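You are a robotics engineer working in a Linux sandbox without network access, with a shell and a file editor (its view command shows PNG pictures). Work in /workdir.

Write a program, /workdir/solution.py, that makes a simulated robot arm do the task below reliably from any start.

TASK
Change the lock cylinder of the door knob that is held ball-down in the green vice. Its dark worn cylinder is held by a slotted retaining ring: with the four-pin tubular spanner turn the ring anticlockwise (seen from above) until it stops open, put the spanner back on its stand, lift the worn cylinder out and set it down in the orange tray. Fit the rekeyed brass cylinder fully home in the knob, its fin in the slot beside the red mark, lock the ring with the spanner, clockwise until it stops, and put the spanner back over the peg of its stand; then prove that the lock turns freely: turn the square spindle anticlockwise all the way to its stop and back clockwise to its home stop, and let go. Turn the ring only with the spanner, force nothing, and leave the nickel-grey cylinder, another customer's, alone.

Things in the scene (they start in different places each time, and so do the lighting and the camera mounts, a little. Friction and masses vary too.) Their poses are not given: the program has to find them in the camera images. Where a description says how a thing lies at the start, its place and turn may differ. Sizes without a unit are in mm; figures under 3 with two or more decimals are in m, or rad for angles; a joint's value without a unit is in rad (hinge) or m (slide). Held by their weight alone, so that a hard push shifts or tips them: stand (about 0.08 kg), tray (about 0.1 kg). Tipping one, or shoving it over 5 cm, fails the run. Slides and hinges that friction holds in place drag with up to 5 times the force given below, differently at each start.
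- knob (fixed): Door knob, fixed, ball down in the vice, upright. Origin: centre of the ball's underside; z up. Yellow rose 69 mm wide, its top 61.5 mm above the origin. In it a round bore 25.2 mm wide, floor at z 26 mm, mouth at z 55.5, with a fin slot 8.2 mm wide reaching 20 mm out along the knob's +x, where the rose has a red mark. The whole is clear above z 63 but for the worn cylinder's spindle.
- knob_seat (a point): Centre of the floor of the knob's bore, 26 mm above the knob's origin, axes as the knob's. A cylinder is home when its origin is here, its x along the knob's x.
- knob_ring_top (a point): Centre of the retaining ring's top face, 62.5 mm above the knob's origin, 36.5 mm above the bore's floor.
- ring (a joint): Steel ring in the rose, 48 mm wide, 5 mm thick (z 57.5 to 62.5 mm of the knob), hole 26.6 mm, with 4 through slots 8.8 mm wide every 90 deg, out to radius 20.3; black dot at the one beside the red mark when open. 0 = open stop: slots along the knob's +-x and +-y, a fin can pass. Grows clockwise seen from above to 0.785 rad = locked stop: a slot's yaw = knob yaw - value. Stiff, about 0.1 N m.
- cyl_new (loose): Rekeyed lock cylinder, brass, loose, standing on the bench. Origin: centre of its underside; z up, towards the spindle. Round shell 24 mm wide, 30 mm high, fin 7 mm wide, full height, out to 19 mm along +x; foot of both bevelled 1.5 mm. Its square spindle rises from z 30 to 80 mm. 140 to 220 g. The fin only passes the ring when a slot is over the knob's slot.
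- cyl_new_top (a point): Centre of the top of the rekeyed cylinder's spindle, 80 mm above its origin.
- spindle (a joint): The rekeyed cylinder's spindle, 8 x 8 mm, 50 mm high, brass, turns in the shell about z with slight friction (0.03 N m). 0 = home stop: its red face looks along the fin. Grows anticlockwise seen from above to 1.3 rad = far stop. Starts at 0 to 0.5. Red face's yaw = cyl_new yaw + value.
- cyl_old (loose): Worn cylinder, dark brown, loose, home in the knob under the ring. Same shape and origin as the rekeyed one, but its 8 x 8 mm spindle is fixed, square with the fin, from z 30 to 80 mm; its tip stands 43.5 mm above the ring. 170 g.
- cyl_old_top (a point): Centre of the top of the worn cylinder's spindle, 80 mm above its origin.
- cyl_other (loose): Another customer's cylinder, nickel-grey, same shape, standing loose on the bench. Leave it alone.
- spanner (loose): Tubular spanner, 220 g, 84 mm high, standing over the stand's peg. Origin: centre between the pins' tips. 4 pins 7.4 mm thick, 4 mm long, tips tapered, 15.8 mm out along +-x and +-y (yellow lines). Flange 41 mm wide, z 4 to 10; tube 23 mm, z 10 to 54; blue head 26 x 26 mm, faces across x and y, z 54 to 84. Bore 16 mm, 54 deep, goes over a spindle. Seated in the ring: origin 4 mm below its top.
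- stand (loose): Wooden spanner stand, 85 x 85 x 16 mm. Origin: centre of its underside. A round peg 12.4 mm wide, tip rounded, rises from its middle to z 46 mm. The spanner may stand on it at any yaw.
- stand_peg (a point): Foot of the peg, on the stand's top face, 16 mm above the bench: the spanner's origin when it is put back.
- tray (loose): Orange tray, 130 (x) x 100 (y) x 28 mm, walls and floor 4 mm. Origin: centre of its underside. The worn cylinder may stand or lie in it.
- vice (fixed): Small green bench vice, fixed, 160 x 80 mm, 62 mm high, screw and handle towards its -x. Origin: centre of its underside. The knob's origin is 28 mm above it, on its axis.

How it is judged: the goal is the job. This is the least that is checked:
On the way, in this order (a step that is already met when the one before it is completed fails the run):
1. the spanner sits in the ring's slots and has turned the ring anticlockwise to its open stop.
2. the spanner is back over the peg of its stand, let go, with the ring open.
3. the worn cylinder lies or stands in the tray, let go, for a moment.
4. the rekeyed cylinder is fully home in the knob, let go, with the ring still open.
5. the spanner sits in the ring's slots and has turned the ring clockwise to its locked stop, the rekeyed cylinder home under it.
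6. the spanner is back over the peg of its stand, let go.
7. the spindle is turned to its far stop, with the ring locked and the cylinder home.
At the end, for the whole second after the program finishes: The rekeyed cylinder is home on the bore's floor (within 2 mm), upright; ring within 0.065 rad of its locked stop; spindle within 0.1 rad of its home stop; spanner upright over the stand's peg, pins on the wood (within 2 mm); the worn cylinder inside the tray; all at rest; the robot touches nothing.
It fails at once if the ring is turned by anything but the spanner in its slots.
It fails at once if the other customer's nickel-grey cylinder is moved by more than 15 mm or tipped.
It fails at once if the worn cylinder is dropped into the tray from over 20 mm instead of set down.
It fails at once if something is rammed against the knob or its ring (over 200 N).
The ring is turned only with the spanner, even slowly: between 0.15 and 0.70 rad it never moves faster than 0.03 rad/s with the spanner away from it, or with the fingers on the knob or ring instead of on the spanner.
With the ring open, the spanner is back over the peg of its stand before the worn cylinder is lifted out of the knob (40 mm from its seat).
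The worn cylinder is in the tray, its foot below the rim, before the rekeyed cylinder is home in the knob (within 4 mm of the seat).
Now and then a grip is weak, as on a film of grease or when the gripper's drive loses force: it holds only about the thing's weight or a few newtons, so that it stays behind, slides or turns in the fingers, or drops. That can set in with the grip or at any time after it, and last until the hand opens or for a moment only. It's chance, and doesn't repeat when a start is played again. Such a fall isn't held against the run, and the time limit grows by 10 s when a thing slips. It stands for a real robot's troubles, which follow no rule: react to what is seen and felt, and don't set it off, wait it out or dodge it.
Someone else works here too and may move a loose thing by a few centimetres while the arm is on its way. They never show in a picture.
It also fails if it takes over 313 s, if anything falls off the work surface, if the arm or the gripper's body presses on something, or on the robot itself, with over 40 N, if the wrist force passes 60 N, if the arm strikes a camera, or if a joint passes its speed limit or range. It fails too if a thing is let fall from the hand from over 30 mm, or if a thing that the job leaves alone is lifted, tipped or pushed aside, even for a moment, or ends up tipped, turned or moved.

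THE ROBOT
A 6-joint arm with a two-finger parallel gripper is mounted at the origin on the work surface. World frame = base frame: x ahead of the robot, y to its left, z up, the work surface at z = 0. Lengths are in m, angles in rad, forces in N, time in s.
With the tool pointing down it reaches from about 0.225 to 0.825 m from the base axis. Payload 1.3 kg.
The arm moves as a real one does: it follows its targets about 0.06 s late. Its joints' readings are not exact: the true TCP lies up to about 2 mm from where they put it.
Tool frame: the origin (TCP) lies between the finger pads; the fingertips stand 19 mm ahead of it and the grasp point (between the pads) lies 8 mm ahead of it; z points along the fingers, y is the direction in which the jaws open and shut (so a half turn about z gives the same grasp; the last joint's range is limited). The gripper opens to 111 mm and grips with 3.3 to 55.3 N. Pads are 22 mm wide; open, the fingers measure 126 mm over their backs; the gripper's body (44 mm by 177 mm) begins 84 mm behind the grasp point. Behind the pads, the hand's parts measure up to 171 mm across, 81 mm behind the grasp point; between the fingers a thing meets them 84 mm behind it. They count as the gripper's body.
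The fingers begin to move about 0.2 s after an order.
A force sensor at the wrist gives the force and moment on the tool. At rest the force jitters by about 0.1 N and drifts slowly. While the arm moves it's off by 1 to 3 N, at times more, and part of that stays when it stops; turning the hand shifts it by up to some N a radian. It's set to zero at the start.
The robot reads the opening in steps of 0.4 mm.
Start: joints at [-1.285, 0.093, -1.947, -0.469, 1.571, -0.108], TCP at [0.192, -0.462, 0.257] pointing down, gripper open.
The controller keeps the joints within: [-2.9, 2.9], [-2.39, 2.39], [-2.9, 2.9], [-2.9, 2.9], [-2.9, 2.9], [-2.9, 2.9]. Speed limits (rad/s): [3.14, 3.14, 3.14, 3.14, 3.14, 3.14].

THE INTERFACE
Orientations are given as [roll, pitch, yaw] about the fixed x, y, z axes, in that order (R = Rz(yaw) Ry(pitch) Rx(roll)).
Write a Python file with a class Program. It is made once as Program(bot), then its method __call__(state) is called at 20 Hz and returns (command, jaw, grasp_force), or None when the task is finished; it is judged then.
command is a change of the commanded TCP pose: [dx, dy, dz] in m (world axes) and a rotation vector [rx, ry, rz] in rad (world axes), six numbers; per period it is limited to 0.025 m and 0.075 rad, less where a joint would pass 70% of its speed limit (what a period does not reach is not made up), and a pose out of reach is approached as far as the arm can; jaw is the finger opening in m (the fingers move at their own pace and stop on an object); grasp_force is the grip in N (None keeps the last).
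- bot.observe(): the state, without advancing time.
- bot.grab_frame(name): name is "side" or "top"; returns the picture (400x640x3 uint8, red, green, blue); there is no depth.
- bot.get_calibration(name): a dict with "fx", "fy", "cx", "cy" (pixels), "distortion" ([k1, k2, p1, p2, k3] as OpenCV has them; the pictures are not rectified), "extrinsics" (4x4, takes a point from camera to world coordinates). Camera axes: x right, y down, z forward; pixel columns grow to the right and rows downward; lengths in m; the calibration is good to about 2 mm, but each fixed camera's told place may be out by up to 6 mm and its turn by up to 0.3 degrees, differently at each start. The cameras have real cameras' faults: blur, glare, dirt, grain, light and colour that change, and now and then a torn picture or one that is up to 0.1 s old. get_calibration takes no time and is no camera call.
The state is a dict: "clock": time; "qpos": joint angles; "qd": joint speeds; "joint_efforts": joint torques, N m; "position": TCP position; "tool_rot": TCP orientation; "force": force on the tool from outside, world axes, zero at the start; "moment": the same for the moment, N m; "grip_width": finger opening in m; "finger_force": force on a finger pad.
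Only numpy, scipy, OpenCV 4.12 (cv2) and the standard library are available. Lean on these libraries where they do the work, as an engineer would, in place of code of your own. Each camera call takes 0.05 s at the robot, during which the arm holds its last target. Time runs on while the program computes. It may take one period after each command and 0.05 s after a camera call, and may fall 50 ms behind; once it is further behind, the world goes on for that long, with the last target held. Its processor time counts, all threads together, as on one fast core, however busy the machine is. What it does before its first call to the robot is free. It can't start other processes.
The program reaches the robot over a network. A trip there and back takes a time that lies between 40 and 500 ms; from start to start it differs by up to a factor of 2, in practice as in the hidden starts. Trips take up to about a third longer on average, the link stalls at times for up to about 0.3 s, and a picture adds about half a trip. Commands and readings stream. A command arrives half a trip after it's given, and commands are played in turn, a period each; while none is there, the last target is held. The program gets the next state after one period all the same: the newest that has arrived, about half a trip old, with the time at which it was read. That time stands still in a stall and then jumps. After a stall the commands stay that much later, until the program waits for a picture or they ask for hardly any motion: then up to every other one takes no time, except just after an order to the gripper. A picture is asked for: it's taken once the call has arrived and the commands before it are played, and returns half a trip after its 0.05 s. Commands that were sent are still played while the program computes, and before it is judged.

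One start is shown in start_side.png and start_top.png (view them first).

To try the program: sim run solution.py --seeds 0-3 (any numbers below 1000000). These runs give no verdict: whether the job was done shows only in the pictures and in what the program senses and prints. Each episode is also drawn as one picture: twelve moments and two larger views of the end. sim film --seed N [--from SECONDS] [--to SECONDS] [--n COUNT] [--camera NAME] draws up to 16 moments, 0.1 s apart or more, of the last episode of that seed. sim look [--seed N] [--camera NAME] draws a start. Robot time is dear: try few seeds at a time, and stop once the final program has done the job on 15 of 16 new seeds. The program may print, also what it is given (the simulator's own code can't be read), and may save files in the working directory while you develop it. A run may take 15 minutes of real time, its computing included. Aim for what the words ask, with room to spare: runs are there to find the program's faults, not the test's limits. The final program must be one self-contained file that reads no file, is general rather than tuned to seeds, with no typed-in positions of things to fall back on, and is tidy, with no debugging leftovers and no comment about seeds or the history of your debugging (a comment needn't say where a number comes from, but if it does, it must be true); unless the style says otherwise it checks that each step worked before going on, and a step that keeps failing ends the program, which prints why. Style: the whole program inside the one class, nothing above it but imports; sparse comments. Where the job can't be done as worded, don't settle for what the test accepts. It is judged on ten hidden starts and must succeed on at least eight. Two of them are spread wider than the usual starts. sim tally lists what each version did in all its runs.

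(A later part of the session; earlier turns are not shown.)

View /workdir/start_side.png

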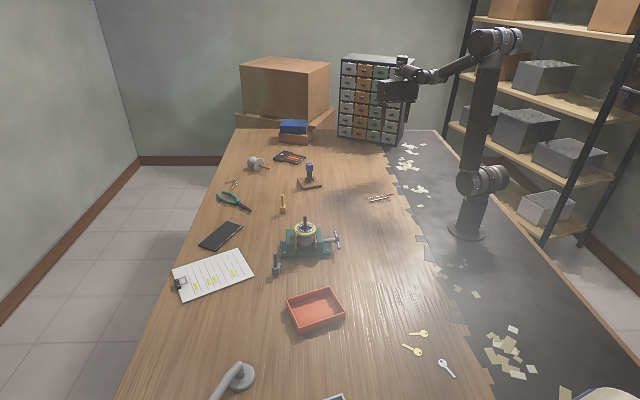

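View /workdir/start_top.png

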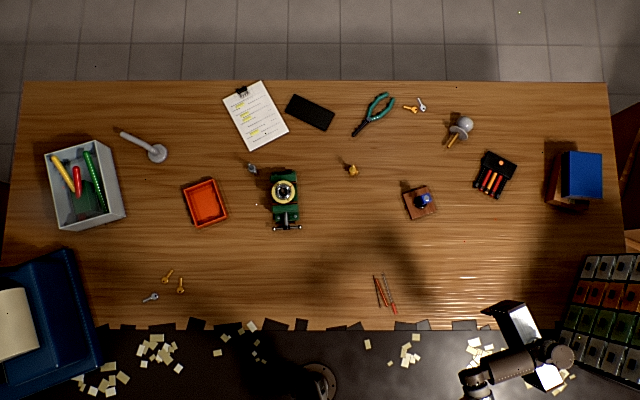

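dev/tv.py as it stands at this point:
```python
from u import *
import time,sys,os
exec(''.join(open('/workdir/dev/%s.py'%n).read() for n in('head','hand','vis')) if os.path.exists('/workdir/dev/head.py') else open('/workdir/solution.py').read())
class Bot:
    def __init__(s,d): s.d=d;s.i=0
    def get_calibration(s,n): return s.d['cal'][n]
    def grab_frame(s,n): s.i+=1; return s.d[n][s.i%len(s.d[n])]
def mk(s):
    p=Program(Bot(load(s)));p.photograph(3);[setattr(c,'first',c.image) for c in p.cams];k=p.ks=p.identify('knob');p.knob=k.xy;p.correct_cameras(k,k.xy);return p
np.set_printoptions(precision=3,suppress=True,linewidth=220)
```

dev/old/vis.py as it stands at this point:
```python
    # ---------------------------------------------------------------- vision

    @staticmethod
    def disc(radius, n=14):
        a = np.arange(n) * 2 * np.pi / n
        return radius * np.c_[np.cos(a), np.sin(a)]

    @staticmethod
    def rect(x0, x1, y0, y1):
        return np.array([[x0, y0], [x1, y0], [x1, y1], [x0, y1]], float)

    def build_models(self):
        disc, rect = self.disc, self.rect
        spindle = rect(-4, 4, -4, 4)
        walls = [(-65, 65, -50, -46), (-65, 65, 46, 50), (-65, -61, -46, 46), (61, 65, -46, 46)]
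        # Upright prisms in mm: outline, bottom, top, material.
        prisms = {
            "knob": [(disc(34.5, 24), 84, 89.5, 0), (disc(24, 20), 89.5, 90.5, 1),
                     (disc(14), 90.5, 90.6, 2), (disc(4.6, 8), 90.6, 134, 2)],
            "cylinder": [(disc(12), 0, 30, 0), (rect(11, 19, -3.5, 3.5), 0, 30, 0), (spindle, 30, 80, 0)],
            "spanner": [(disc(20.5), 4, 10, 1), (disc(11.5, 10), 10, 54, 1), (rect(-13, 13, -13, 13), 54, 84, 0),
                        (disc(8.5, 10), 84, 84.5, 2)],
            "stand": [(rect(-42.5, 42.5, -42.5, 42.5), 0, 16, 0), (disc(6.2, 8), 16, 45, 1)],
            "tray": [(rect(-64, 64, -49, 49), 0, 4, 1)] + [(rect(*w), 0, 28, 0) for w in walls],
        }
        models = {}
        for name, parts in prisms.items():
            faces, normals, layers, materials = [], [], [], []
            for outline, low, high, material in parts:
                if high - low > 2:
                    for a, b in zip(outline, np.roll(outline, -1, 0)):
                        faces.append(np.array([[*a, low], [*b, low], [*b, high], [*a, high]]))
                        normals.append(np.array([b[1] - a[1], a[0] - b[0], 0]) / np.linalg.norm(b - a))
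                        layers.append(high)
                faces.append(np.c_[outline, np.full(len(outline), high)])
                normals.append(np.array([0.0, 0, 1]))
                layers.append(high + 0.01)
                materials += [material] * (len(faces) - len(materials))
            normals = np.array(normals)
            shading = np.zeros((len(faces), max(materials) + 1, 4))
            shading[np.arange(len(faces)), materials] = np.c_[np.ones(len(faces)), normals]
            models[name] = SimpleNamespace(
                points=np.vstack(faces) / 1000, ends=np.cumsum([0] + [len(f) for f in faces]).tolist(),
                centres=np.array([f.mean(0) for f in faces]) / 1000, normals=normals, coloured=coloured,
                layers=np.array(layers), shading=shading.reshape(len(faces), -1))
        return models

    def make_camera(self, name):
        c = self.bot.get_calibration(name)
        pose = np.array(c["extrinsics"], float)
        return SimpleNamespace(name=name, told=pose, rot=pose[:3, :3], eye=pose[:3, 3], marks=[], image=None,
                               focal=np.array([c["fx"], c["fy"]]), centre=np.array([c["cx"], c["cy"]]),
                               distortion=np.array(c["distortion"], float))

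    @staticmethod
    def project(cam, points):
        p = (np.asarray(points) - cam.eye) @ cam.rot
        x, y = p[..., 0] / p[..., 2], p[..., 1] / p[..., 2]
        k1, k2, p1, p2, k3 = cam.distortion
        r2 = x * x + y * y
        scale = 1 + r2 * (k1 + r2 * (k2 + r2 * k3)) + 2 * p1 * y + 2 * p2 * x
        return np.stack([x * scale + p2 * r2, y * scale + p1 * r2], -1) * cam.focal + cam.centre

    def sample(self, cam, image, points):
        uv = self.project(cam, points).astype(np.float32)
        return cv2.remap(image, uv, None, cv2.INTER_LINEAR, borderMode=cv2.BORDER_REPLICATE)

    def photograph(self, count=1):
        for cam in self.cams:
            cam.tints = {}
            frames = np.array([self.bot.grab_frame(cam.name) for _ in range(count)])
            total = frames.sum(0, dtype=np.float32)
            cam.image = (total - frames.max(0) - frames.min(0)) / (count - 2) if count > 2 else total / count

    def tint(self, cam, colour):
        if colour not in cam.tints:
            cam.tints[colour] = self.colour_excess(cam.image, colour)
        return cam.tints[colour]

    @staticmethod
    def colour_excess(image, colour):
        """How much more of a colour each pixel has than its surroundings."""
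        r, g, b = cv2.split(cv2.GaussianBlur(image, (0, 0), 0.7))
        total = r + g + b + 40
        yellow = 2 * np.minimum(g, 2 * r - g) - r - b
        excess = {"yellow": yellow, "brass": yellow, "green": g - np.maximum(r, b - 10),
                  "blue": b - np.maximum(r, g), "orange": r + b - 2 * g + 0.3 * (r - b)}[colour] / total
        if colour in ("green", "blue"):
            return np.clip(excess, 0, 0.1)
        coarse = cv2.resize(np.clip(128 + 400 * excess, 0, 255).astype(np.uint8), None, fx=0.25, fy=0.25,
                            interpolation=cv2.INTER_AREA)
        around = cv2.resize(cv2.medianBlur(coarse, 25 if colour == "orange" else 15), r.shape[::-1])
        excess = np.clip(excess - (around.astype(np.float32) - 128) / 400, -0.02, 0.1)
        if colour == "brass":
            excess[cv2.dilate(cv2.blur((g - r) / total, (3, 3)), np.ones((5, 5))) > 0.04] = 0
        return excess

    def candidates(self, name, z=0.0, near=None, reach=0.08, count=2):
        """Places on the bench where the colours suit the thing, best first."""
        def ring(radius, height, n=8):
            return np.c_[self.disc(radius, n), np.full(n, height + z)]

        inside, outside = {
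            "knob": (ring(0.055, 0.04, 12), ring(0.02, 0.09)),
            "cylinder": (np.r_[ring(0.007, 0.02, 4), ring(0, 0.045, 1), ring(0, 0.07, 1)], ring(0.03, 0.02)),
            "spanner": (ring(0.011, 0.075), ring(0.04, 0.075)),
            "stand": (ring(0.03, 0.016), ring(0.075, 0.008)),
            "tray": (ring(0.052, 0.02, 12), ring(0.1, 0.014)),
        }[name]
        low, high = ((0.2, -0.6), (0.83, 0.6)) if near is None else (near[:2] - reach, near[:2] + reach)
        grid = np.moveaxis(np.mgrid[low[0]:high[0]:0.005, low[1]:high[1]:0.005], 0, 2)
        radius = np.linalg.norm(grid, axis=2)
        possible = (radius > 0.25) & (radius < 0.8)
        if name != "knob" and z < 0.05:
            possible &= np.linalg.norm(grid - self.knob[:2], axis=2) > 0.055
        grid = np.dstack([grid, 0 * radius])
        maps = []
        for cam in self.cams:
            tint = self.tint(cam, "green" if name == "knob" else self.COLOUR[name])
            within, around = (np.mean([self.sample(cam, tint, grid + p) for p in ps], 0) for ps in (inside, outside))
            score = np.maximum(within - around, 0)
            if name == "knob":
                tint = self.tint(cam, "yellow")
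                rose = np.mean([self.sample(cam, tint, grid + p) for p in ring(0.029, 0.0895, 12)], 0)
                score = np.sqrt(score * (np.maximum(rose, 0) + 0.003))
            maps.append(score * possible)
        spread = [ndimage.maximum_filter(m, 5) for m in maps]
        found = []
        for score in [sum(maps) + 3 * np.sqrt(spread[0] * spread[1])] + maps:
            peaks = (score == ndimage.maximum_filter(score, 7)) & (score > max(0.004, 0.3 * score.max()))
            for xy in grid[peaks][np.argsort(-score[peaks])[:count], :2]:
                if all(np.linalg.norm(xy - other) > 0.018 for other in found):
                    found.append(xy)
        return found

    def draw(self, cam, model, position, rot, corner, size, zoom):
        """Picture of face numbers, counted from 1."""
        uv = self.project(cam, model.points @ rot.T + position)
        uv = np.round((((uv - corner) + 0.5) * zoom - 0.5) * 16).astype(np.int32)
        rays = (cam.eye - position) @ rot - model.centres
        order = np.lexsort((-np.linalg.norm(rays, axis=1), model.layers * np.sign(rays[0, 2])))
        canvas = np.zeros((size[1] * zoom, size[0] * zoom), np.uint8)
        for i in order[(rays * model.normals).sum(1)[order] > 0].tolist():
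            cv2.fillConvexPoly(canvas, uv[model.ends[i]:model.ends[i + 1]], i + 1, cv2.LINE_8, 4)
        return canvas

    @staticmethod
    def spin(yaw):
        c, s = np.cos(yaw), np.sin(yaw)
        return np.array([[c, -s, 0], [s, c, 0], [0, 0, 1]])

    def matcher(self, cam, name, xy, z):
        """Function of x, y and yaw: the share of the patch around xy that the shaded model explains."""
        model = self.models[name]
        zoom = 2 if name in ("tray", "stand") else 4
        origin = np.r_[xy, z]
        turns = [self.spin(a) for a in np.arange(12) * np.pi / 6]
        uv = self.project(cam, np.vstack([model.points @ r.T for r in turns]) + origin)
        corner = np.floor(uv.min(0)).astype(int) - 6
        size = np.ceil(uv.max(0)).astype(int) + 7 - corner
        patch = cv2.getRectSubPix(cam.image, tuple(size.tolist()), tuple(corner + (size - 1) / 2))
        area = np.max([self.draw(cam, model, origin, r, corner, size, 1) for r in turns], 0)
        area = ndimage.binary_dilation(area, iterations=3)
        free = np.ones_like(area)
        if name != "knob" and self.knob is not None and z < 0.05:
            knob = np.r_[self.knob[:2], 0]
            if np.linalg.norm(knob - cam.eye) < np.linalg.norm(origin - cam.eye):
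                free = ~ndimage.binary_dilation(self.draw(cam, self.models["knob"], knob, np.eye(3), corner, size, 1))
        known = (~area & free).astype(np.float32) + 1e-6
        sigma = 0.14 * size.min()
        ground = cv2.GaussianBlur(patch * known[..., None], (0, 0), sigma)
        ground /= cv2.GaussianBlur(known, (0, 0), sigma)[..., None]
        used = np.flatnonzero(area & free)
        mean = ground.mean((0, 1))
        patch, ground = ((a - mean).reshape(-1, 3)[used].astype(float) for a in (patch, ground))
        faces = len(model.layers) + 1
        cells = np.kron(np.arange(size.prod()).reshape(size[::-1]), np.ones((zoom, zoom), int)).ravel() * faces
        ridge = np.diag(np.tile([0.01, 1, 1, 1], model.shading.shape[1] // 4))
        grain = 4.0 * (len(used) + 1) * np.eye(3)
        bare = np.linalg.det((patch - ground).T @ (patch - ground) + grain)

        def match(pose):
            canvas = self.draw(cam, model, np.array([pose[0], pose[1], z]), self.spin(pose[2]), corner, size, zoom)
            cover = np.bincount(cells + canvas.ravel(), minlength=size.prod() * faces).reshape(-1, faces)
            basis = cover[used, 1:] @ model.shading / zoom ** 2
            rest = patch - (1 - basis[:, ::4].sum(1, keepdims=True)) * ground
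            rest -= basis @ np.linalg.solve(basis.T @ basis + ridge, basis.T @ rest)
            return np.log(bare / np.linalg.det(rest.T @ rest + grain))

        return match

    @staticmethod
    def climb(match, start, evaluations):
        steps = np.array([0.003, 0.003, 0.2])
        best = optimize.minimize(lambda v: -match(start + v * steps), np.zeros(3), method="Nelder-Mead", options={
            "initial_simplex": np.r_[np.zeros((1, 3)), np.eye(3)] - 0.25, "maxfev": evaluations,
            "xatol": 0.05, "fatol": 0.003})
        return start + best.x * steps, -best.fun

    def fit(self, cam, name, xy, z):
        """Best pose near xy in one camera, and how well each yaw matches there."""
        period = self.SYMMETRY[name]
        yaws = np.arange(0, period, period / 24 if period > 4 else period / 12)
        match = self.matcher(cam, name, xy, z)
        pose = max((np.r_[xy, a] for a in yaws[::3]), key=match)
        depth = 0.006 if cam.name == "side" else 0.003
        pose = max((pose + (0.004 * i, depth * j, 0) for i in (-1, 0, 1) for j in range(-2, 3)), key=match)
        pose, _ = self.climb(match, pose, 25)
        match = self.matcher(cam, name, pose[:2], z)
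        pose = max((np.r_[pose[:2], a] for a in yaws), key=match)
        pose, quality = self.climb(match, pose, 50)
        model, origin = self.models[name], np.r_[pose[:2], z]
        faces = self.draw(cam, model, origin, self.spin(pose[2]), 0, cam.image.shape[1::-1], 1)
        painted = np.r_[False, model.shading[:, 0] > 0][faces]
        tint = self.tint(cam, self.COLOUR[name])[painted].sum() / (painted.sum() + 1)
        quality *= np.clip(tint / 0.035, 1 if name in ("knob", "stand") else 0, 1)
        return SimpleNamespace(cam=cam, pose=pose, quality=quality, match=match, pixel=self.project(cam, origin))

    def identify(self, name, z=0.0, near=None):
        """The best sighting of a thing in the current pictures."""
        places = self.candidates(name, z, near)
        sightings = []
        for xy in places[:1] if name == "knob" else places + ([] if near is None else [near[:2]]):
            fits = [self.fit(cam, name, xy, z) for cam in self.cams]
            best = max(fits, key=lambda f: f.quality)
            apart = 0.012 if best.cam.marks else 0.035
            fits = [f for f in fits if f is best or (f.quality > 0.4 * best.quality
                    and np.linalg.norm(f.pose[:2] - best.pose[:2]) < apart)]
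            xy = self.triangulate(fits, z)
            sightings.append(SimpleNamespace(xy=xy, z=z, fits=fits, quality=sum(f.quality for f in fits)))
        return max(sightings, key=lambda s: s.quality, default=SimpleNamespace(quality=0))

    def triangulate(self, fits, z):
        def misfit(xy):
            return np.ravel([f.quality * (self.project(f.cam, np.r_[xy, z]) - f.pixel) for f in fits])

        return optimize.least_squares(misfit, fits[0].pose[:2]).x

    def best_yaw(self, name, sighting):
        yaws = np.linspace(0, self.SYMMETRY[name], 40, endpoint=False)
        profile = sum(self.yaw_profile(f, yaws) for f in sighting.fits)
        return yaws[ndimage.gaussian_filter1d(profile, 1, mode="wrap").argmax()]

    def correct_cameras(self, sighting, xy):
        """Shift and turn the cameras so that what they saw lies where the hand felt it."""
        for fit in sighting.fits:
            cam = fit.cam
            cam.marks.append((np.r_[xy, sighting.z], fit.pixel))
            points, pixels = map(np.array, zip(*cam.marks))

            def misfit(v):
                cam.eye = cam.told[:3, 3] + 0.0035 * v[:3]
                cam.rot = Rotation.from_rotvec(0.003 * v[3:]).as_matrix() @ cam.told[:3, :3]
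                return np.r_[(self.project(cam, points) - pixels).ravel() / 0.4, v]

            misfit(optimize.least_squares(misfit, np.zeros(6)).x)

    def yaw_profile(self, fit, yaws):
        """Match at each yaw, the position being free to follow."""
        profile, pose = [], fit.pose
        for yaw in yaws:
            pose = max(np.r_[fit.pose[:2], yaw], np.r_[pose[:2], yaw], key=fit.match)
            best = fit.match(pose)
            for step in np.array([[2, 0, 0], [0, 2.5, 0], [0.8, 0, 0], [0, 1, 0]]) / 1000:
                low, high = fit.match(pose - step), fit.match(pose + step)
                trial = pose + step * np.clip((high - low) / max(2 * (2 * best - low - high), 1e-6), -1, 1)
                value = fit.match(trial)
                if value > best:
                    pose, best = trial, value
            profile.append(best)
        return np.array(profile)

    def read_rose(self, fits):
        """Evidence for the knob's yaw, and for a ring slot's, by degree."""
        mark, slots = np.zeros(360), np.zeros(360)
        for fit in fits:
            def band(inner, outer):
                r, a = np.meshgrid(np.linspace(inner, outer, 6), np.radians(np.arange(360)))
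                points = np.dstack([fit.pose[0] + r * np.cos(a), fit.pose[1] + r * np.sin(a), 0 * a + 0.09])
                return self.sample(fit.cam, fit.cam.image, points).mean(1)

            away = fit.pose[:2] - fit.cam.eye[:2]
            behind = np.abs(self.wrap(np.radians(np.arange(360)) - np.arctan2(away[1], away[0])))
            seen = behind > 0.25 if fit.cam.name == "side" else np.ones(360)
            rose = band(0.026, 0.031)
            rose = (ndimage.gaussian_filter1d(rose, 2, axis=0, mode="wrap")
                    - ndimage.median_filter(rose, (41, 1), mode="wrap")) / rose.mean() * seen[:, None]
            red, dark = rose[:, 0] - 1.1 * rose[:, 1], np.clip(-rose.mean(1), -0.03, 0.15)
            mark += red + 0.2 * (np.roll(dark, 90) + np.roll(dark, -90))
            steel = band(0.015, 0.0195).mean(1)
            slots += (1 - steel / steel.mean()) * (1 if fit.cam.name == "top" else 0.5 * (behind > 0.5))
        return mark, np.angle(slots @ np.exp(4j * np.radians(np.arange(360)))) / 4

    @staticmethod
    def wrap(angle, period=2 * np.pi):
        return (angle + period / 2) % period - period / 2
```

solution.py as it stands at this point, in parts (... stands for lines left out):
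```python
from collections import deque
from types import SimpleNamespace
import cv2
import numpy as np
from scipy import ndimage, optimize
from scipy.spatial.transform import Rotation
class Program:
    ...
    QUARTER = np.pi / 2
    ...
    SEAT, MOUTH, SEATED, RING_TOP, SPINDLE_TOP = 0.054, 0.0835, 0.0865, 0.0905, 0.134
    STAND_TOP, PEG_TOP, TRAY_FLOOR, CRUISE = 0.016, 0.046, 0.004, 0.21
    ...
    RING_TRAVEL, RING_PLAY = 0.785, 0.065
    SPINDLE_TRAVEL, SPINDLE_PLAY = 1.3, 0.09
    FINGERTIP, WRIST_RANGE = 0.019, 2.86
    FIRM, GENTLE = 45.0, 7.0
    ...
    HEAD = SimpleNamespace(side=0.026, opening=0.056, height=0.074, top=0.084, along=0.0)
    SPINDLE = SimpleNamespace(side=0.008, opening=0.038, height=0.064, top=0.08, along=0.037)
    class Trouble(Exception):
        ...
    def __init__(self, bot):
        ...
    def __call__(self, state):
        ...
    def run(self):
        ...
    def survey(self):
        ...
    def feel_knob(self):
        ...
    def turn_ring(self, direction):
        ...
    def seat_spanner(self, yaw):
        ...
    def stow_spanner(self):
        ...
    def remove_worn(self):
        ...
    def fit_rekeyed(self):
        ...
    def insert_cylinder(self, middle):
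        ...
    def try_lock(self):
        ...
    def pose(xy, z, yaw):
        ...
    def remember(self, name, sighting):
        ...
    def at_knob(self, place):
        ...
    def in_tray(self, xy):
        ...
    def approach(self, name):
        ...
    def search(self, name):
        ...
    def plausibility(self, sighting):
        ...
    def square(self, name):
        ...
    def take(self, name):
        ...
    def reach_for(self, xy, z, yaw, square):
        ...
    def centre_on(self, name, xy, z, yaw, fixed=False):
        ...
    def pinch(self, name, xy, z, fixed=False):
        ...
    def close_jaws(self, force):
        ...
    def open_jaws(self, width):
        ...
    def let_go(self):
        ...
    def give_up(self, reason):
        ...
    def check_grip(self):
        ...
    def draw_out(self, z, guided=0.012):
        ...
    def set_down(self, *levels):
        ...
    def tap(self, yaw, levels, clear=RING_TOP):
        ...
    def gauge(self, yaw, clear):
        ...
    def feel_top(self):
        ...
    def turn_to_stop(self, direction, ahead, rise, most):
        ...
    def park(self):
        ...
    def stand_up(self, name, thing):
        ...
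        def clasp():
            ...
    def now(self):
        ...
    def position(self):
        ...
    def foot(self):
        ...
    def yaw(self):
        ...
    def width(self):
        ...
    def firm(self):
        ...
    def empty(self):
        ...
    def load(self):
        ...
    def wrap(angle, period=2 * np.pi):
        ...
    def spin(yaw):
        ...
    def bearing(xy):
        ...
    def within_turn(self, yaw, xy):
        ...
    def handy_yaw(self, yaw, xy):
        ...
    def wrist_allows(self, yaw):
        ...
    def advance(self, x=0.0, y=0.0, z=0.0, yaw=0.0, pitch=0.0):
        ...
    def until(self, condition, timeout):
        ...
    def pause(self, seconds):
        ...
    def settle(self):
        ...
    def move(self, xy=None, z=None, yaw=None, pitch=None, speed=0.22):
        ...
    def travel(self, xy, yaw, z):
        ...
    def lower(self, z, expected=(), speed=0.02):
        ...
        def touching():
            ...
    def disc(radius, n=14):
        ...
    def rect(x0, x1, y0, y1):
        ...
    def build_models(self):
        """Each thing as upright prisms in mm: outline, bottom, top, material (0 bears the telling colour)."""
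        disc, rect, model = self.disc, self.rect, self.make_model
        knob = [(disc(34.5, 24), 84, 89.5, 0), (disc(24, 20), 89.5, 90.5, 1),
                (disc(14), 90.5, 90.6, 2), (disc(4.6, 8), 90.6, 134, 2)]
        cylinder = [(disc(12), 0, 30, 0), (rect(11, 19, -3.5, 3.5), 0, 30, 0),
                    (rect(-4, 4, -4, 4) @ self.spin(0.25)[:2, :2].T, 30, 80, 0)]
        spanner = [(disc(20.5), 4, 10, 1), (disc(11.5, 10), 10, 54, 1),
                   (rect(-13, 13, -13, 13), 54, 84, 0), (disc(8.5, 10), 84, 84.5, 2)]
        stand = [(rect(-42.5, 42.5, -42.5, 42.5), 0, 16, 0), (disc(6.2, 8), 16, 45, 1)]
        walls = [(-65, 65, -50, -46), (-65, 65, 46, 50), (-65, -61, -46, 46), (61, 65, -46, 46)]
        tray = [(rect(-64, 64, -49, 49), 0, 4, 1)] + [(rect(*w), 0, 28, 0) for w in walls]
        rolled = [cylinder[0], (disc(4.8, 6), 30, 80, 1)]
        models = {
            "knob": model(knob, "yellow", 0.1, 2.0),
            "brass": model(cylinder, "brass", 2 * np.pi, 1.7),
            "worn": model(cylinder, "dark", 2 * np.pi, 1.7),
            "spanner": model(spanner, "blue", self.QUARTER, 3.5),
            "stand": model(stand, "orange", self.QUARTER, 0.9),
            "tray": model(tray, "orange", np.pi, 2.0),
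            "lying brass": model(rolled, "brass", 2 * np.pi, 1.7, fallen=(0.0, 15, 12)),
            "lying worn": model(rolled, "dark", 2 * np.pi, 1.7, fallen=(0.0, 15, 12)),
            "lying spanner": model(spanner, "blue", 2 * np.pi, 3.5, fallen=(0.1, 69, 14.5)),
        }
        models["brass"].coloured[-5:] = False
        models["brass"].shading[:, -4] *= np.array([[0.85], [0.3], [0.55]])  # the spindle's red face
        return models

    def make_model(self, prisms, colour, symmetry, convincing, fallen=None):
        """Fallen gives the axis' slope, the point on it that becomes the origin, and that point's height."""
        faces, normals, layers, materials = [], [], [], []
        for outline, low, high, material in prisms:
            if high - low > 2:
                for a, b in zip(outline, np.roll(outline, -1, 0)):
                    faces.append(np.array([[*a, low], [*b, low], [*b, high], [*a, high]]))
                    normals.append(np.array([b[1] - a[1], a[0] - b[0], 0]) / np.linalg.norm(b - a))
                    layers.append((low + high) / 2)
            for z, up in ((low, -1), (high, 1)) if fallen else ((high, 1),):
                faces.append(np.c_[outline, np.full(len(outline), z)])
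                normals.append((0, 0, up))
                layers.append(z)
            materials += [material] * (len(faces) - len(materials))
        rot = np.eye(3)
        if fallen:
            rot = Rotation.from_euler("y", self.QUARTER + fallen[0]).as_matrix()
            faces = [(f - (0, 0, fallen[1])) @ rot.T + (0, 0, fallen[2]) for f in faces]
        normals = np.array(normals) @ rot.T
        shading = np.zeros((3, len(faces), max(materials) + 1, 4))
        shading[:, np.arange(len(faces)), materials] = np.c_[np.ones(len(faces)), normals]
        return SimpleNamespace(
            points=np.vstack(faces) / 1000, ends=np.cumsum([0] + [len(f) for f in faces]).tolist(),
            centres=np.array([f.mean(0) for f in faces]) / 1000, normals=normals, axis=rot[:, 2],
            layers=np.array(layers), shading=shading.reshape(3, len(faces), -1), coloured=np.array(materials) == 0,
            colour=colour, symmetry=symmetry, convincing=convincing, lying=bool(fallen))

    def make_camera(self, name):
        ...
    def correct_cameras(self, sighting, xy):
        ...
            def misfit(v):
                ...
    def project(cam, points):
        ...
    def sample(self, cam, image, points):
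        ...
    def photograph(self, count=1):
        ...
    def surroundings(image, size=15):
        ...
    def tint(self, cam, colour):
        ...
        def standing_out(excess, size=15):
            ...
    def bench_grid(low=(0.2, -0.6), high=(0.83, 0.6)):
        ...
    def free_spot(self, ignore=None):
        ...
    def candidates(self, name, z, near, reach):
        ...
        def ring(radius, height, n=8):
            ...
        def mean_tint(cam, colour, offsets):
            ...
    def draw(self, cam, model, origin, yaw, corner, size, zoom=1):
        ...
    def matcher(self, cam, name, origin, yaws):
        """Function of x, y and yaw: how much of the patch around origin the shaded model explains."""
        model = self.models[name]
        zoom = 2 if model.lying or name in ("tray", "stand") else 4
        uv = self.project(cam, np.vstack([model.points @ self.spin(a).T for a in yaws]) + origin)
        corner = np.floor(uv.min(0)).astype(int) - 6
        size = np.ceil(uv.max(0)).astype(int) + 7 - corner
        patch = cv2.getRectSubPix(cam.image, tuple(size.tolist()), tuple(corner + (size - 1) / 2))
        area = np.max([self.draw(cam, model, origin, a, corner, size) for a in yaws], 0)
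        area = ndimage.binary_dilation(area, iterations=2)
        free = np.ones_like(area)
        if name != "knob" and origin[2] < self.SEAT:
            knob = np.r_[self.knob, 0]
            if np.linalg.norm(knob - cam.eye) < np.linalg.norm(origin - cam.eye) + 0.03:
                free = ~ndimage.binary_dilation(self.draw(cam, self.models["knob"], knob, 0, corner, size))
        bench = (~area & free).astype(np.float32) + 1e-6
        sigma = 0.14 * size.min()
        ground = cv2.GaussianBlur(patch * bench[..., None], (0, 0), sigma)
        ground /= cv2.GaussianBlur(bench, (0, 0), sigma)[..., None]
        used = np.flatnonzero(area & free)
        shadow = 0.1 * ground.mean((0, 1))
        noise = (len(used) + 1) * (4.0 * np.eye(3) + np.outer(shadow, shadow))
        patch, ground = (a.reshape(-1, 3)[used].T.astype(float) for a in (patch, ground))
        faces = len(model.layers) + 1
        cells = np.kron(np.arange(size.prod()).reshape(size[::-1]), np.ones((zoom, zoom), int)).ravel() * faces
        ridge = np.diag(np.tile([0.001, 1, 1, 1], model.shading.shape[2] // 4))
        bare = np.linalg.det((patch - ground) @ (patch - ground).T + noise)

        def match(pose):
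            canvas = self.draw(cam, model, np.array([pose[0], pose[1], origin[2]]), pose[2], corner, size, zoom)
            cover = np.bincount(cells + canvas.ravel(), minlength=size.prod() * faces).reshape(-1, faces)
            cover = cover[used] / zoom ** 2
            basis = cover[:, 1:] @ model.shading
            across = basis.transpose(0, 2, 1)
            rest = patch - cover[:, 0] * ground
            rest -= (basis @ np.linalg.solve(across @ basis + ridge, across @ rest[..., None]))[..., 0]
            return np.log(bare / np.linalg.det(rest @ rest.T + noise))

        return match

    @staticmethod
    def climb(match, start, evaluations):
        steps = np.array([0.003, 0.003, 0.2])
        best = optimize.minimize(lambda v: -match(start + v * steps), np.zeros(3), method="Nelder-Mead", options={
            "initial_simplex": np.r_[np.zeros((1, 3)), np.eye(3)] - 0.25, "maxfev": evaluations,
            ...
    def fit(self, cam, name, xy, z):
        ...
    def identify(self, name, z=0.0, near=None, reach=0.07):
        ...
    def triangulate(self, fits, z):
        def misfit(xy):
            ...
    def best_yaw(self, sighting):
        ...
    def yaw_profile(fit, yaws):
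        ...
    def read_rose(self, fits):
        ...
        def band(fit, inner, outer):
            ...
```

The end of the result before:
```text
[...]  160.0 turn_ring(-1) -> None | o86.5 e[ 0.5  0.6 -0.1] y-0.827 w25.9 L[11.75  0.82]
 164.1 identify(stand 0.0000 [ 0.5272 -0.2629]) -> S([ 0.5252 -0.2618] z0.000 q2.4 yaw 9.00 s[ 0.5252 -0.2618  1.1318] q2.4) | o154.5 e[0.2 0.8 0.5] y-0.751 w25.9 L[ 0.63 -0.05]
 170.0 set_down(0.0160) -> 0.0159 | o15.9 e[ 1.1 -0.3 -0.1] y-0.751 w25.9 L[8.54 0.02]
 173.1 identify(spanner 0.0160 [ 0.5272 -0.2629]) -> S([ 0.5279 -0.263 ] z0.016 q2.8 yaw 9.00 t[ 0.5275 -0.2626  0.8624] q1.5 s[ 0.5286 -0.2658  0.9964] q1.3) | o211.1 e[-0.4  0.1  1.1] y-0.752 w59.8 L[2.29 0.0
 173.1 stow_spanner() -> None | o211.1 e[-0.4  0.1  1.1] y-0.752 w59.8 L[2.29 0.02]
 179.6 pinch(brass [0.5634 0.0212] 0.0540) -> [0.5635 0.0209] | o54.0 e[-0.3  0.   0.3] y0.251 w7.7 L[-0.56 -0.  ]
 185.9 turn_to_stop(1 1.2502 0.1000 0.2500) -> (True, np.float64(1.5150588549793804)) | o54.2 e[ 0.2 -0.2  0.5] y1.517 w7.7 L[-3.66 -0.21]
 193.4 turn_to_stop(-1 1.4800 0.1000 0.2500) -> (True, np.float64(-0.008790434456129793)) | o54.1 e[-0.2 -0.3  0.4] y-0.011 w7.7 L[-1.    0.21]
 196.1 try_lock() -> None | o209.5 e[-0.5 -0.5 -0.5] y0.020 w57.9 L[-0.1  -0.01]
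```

```bash
cd /workdir; python3 - <<'E'
s=open('solution.py').read()
s=s.replace("self.spin(0.25)[:2, :2].T, 30, 80, 0)]","self.spin(0.25)[:2, :2].T, 30, 80, 1)]").replace("(disc(4.8, 6), 30, 80, 1)]","(disc(4.8, 6), 30, 80, 0)]")
a=s.index('        models["brass"].coloured');b=s.index("    def make_model")
s=s[:a]+"\n"+s[b:];s=s.replace("        models = {\n","        return {\n")
s=s.replace("np.zeros((3, len(faces), max","np.zeros((len(faces), max").replace("shading[:, np.arange","shading[np.arange").replace("shading.reshape(3, len(faces), -1)","shading.reshape(len(faces), -1)")
a=s.index("        shadow = 0.1 *");b=s.index("        return match\n")
s=s[:a]+'''        wood = ground.mean((0, 1))
        noise = (len(used) + 1) * (4.0 * np.eye(3) + 0.005 * np.outer(wood, wood))  # grain and shadows
        patch, ground = ((a - wood).reshape(-1, 3)[used].astype(float) for a in (patch, ground))
        faces = len(model.layers) + 1
        cells = np.kron(np.arange(size.prod()).reshape(size[::-1]), np.ones((zoom, zoom), int)).ravel() * faces
        ridge = np.diag(np.tile([0.01, 1, 1, 1], model.shading.shape[1] // 4))
        bare = np.linalg.det((patch - ground).T @ (patch - ground) + noise)

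        def match(pose):
            canvas = self.draw(cam, model, np.array([pose[0], pose[1], origin[2]]), pose[2], corner, size, zoom)
            cover = np.bincount(cells + canvas.ravel(), minlength=size.prod() * faces).reshape(-1, faces)
            cover = cover[used] / zoom ** 2
            basis = cover[:, 1:] @ model.shading
            rest = patch - cover[:, :1] * ground
            rest -= basis @ np.linalg.solve(basis.T @ basis + ridge, basis.T @ rest)
            return np.log(bare / np.linalg.det(rest.T @ rest + noise))

'''+s[b:]
open('solution.py','w').write(s)
E
cat > dev/tv6.py <<'E'
from tv import *
from multiprocessing import Pool
T=[25,140,220,62,300,350,330,12,325,188,30,0,325,172,290,250]
def job(s):
    p=mk(s);l=lab(s)[1][:2]
    if s==11:l=back(load(s)['cal']['side'],(315,240),.015)[:2]
    c=p.identify('brass',0,l,.02);o='%2d '%s;Y=np.arange(36)*np.pi/18;q=0
    for cam in p.cams:
        f=p.fit(cam,'brass',c.xy,0);az=p.bearing(cam.eye[:2]-c.xy);q=q+p.yaw_profile(f,Y)
        u,z=np.meshgrid(np.linspace(-.004,.004,5),np.linspace(.042,.066,5));lat=p.spin(az)[:,1]
        im=p.sample(cam,cam.image,np.dstack([f.pose[0]+u*lat[0],f.pose[1]+u*lat[1],z])).mean(0)
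        red=((im[:,0]+im[:,2]-2*im[:,1])/(im.sum(1)+40))
        o+='%s q%.1f cos %5.2f fore %.2f red %s | '%(cam.name,f.quality,np.cos(np.radians(T[s])+.25-az),np.linalg.norm(cam.eye[:2]-c.xy)/np.linalg.norm(cam.eye-np.r_[c.xy,0]),red.round(2))
    d=p.wrap(Y-np.radians(T[s]))
    return o+' margin %.2f'%(q[abs(d)<.4].max()-q[abs(d)>.7].max())+' mark %s %s'%(np.degrees(p.read_rose(p.ks.fits)[0]).round(),[float(np.degrees(p.read_rose([f])[0]).round()) for f in p.ks.fits])+(str(p.candidates('brass',0,None,0))+str(l) if s==11 else '')
with Pool(4) as P:
    for r in P.imap(job,range(16)): print(r)
E
OMP_NUM_THREADS=1 python3 dev/tv6.py
cat > dev/tv7.py <<'E'
from tv import *
import re
def replay(s):
    D=pickle.load(open('/workdir/data/r%d.pkl'%s,'rb'));p=Program(Bot({'cal':D['cal'][0]}))
    def at(t):
        I=[i for tt,i in D['pics'] if tt<=t+.06][-1]
        for c,i in zip(p.cams,I): c.image=i.astype(np.float32);c.tints={}
    at(0);[setattr(c,'first',c.image) for c in p.cams];k=p.identify('knob')
    v=lambda l:np.array(re.search(r'-> \[(.*?)\]',l).group(1).split(),float)
    p.knob=v([l for l in D['txt'] if 'pinch(worn' in l][1]);p.correct_cameras(k,p.knob)
    sp=p.identify('spanner',.016);st=v([l for l in D['txt'] if 'pinch(spanner' in l][1]);p.correct_cameras(sp,st);p.remember('tray',p.identify('tray'));p.ks=k
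    return p,at,D,st
if __name__=='__main__':
  for s in(1,2,4,5):
    p,at,D,st=replay(s)
    for l in D['txt']:
        if 'identify(stand' in l:
            t=float(l.split()[0]);at(t);o='%d %.0f '%(s,t)
            for cam in p.cams:
                f=p.fit(cam,'stand',st,0);g,_=p.bench_grid(st-.04,st+.04);g[...,:2]=st+(g[...,:2]-st)*.6;Y=p.tint(cam,'yellow')
                r,gg,b=cv2.split(cv2.GaussianBlur(cam.image,(0,0),.7));Y=(2*gg-r-b)/(r+gg+b+40)
                sc=np.mean([p.sample(cam,Y,g+(0,0,z)) for z in(.026,.034,.042)],0)-np.mean([p.sample(cam,Y,g+(*d,.016)) for d in p.disc(.02,8)],0)
                o+='| %s q%.1f d%s peg %.3f at %s or %.3f  moved:%s'%(cam.name,f.quality,((f.pose[:2]-st)*1e3).round(),sc.max(),((g.reshape(-1,3)[sc.argmax(),:2]-st)*1e3).round(),np.mean([p.sample(cam,p.tint(cam,'orange'),np.array([[[*(st+d),.016]]])) for d in p.disc(.028,8)]),' '.join('%.0f/%.1f'%(1e3*np.linalg.norm((h:=p.fit(cam,'stand',st+d,0)).pose[:2]-st-d),h.quality) for d in p.disc(.022,4)))
            print(o)
E
OMP_NUM_THREADS=1 python3 dev/tv7.py
```

```text
 0 top q2.0 cos -0.36 fore 0.29 red [-0.09 -0.11 -0.11 -0.11 -0.12] | side q2.4 cos  0.59 fore 0.85 red [ 0.18  0.03 -0.05 -0.07 -0.07] |  margin 1.21 mark 57.0 [57.0, 44.0]
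 1 top q1.9 cos  0.99 fore 0.30 red [0.09 0.15 0.14 0.07 0.02] | side q1.2 cos  0.52 fore 0.84 red [-0.04 -0.02  0.02  0.08  0.12] |  margin 0.45 mark 354.0 [354.0, 76.0]
 2 top q1.0 cos  1.00 fore 0.23 red [-0.06 -0.02  0.04 -0.   -0.05] | side q1.9 cos -0.86 fore 0.70 red [-0.06 -0.08 -0.09 -0.07 -0.05] |  margin 0.69 mark 175.0 [175.0, 26.0]
 3 top q1.5 cos  0.40 fore 0.26 red [-0.03 -0.03 -0.02 -0.01 -0.06] | side q1.9 cos  0.96 fore 0.86 red [0.2  0.25 0.24 0.15 0.09] |  margin 0.67 mark 242.0 [241.0, 245.0]
 4 top q1.7 cos  0.13 fore 0.33 red [-0.09 -0.1  -0.09 -0.08 -0.07] | side q1.1 cos -0.70 fore 0.64 red [-0.05 -0.06 -0.05 -0.05 -0.04] |  margin 0.52 mark 218.0 [221.0, 158.0]
 5 top q2.0 cos -0.83 fore 0.19 red [-0.13 -0.12 -0.11 -0.11 -0.11] | side q1.6 cos  0.11 fore 0.83 red [-0.09 -0.11 -0.11 -0.1  -0.07] |  margin 0.92 mark 186.0 [186.0, 223.0]
 6 top q1.6 cos -0.49 fore 0.19 red [-0.12 -0.13 -0.12 -0.11 -0.11] | side q2.0 cos -0.20 fore 0.74 red [-0.06 -0.07 -0.08 -0.07 -0.07] |  margin 1.00 mark 296.0 [296.0, 10.0]
 7 top q1.7 cos -0.63 fore 0.21 red [-0.08 -0.08 -0.08 -0.09 -0.09] | side q1.9 cos  0.45 fore 0.83 red [ 0.05  0.03 -0.   -0.03 -0.03] |  margin 1.20 mark 97.0 [97.0, 105.0]
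 8 top q1.0 cos -0.92 fore 0.25 red [-0.05 -0.09 -0.09 -0.08 -0.07] | side q1.5 cos -0.33 fore 0.85 red [-0.04 -0.05 -0.05 -0.04 -0.02] |  margin 0.31 mark 329.0 [328.0, 336.0]
 9 top q1.1 cos  0.46 fore 0.29 red [-0.11 -0.08 -0.09 -0.07 -0.  ] | side q2.1 cos -0.37 fore 0.86 red [-0.01 -0.03 -0.04 -0.04 -0.03] |  margin 0.67 mark 189.0 [189.0, 158.0]
10 top q2.0 cos  0.17 fore 0.24 red [-0.12 -0.14 -0.14 -0.14 -0.13] | side q2.3 cos  0.74 fore 0.86 red [ 0.15  0.03 -0.02 -0.03 -0.04] |  margin 0.84 mark 101.0 [100.0, 136.0]
11 top q0.0 cos -0.96 fore 0.17 red [0. 0. 0. 0. 0.] | side q1.3 cos  0.33 fore 0.76 red [-0.02 -0.04 -0.04 -0.04 -0.03] |  margin -0.73 mark 194.0 [191.0, 194.0][array([ 0.495, -0.07 ]), array([ 0.52, -0.08]), array([ 0.2 , -0.53]), array([ 0.25 , -0.515]), array([0.525, 0.075]), array([ 0.425, -0.205])][0.533 0.096]
12 top q1.7 cos -1.00 fore 0.19 red [-0.09 -0.11 -0.11 -0.12 -0.11] | side q1.6 cos -0.34 fore 0.82 red [-0.05 -0.08 -0.08 -0.07 -0.06] |  margin 0.67 mark 202.0 [203.0, 200.0]
13 top q1.1 cos  0.91 fore 0.22 red [ 0.02  0.05  0.   -0.03 -0.05] | side q2.1 cos -0.09 fore 0.75 red [-0.05 -0.08 -0.08 -0.08 -0.06] |  margin 1.16 mark 169.0 [171.0, 17.0]
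14 top q1.9 cos -0.94 fore 0.18 red [-0.12 -0.12 -0.13 -0.12 -0.12] | side q1.3 cos -0.81 fore 0.83 red [-0.03 -0.04 -0.04 -0.03 -0.02] |  margin 0.75 mark 94.0 [102.0, 94.0]
15 top q1.5 cos -0.46 fore 0.20 red [-0.08 -0.11 -0.12 -0.12 -0.11] | side q0.1 cos -1.00 fore 0.83 red [0.02 0.01 0.01 0.01 0.02] |  margin 0.53 mark 275.0 [276.0, 279.0]
1 57 | top q2.2 d[-1.  0.] peg 0.077 at [-3.  3.] or 0.056  moved:26/2.2 15/1.4 22/2.2 22/2.3| side q2.8 d[-2. -3.] peg 0.049 at [-6.  0.] or 0.032  moved:25/2.9 25/2.9 20/2.8 19/2.9
2 56 | top q0.7 d[1. 2.] peg 0.100 at [-12. -24.] or 0.014  moved:16/0.3 12/2.3 46/2.3 37/0.3| side q2.3 d[4. 6.] peg 0.020 at [ 0. -3.] or 0.017  moved:2/2.6 15/2.0 8/1.7 19/2.4
2 148 | top q1.9 d[ 9. 31.] peg 0.105 at [  9. -21.] or 0.012  moved:31/2.0 14/2.0 37/1.0 35/1.4| side q2.4 d[3. 3.] peg 0.027 at [ 0. -6.] or 0.018  moved:4/2.6 17/2.3 5/1.3 16/2.5
2 151 | top q1.9 d[1. 1.] peg 0.092 at [-18. -24.] or 0.029  moved:21/1.9 21/1.9 23/1.9 23/1.8| side q2.3 d[2. 5.] peg 0.033 at [ 0. -6.] or 0.016  moved:5/2.5 21/2.1 7/1.5 16/2.4
4 52 | top q2.2 d[-4. -5.] peg 0.079 at [-3.  3.] or 0.064  moved:4/1.1 27/2.4 11/2.2 17/2.3| side q1.7 d[-4. -3.] peg 0.046 at [-3. -6.] or 0.030  moved:25/1.7 25/1.7 19/1.7 20/1.7
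4 140 | top q1.5 d[3. 0.] peg 0.075 at [12. 21.] or 0.047  moved:6/1.1 22/1.6 5/1.4 13/1.5| side q1.7 d[-2. -3.] peg 0.027 at [ -6. -18.] or 0.025  moved:24/1.6 25/1.6 20/1.7 19/1.7
5 55 | top q0.9 d[-5.  4.] peg 0.072 at [-3.  3.] or -0.000  moved:52/2.0 22/2.0 18/0.9 38/1.8| side q1.8 d[-4.  2.] peg 0.052 at [-3. -3.] or 0.020  moved:26/1.8 20/1.8 18/1.8 24/1.8
5 164 | top q0.6 d[-3.  5.] peg 0.086 at [  3. -21.] or 0.014  moved:34/1.1 5/1.8 34/2.0 35/1.5| side q2.6 d[-2.  1.] peg 0.051 at [-3. -3.] or 0.024  moved:24/2.6 21/2.5 20/2.6 24/2.6
```

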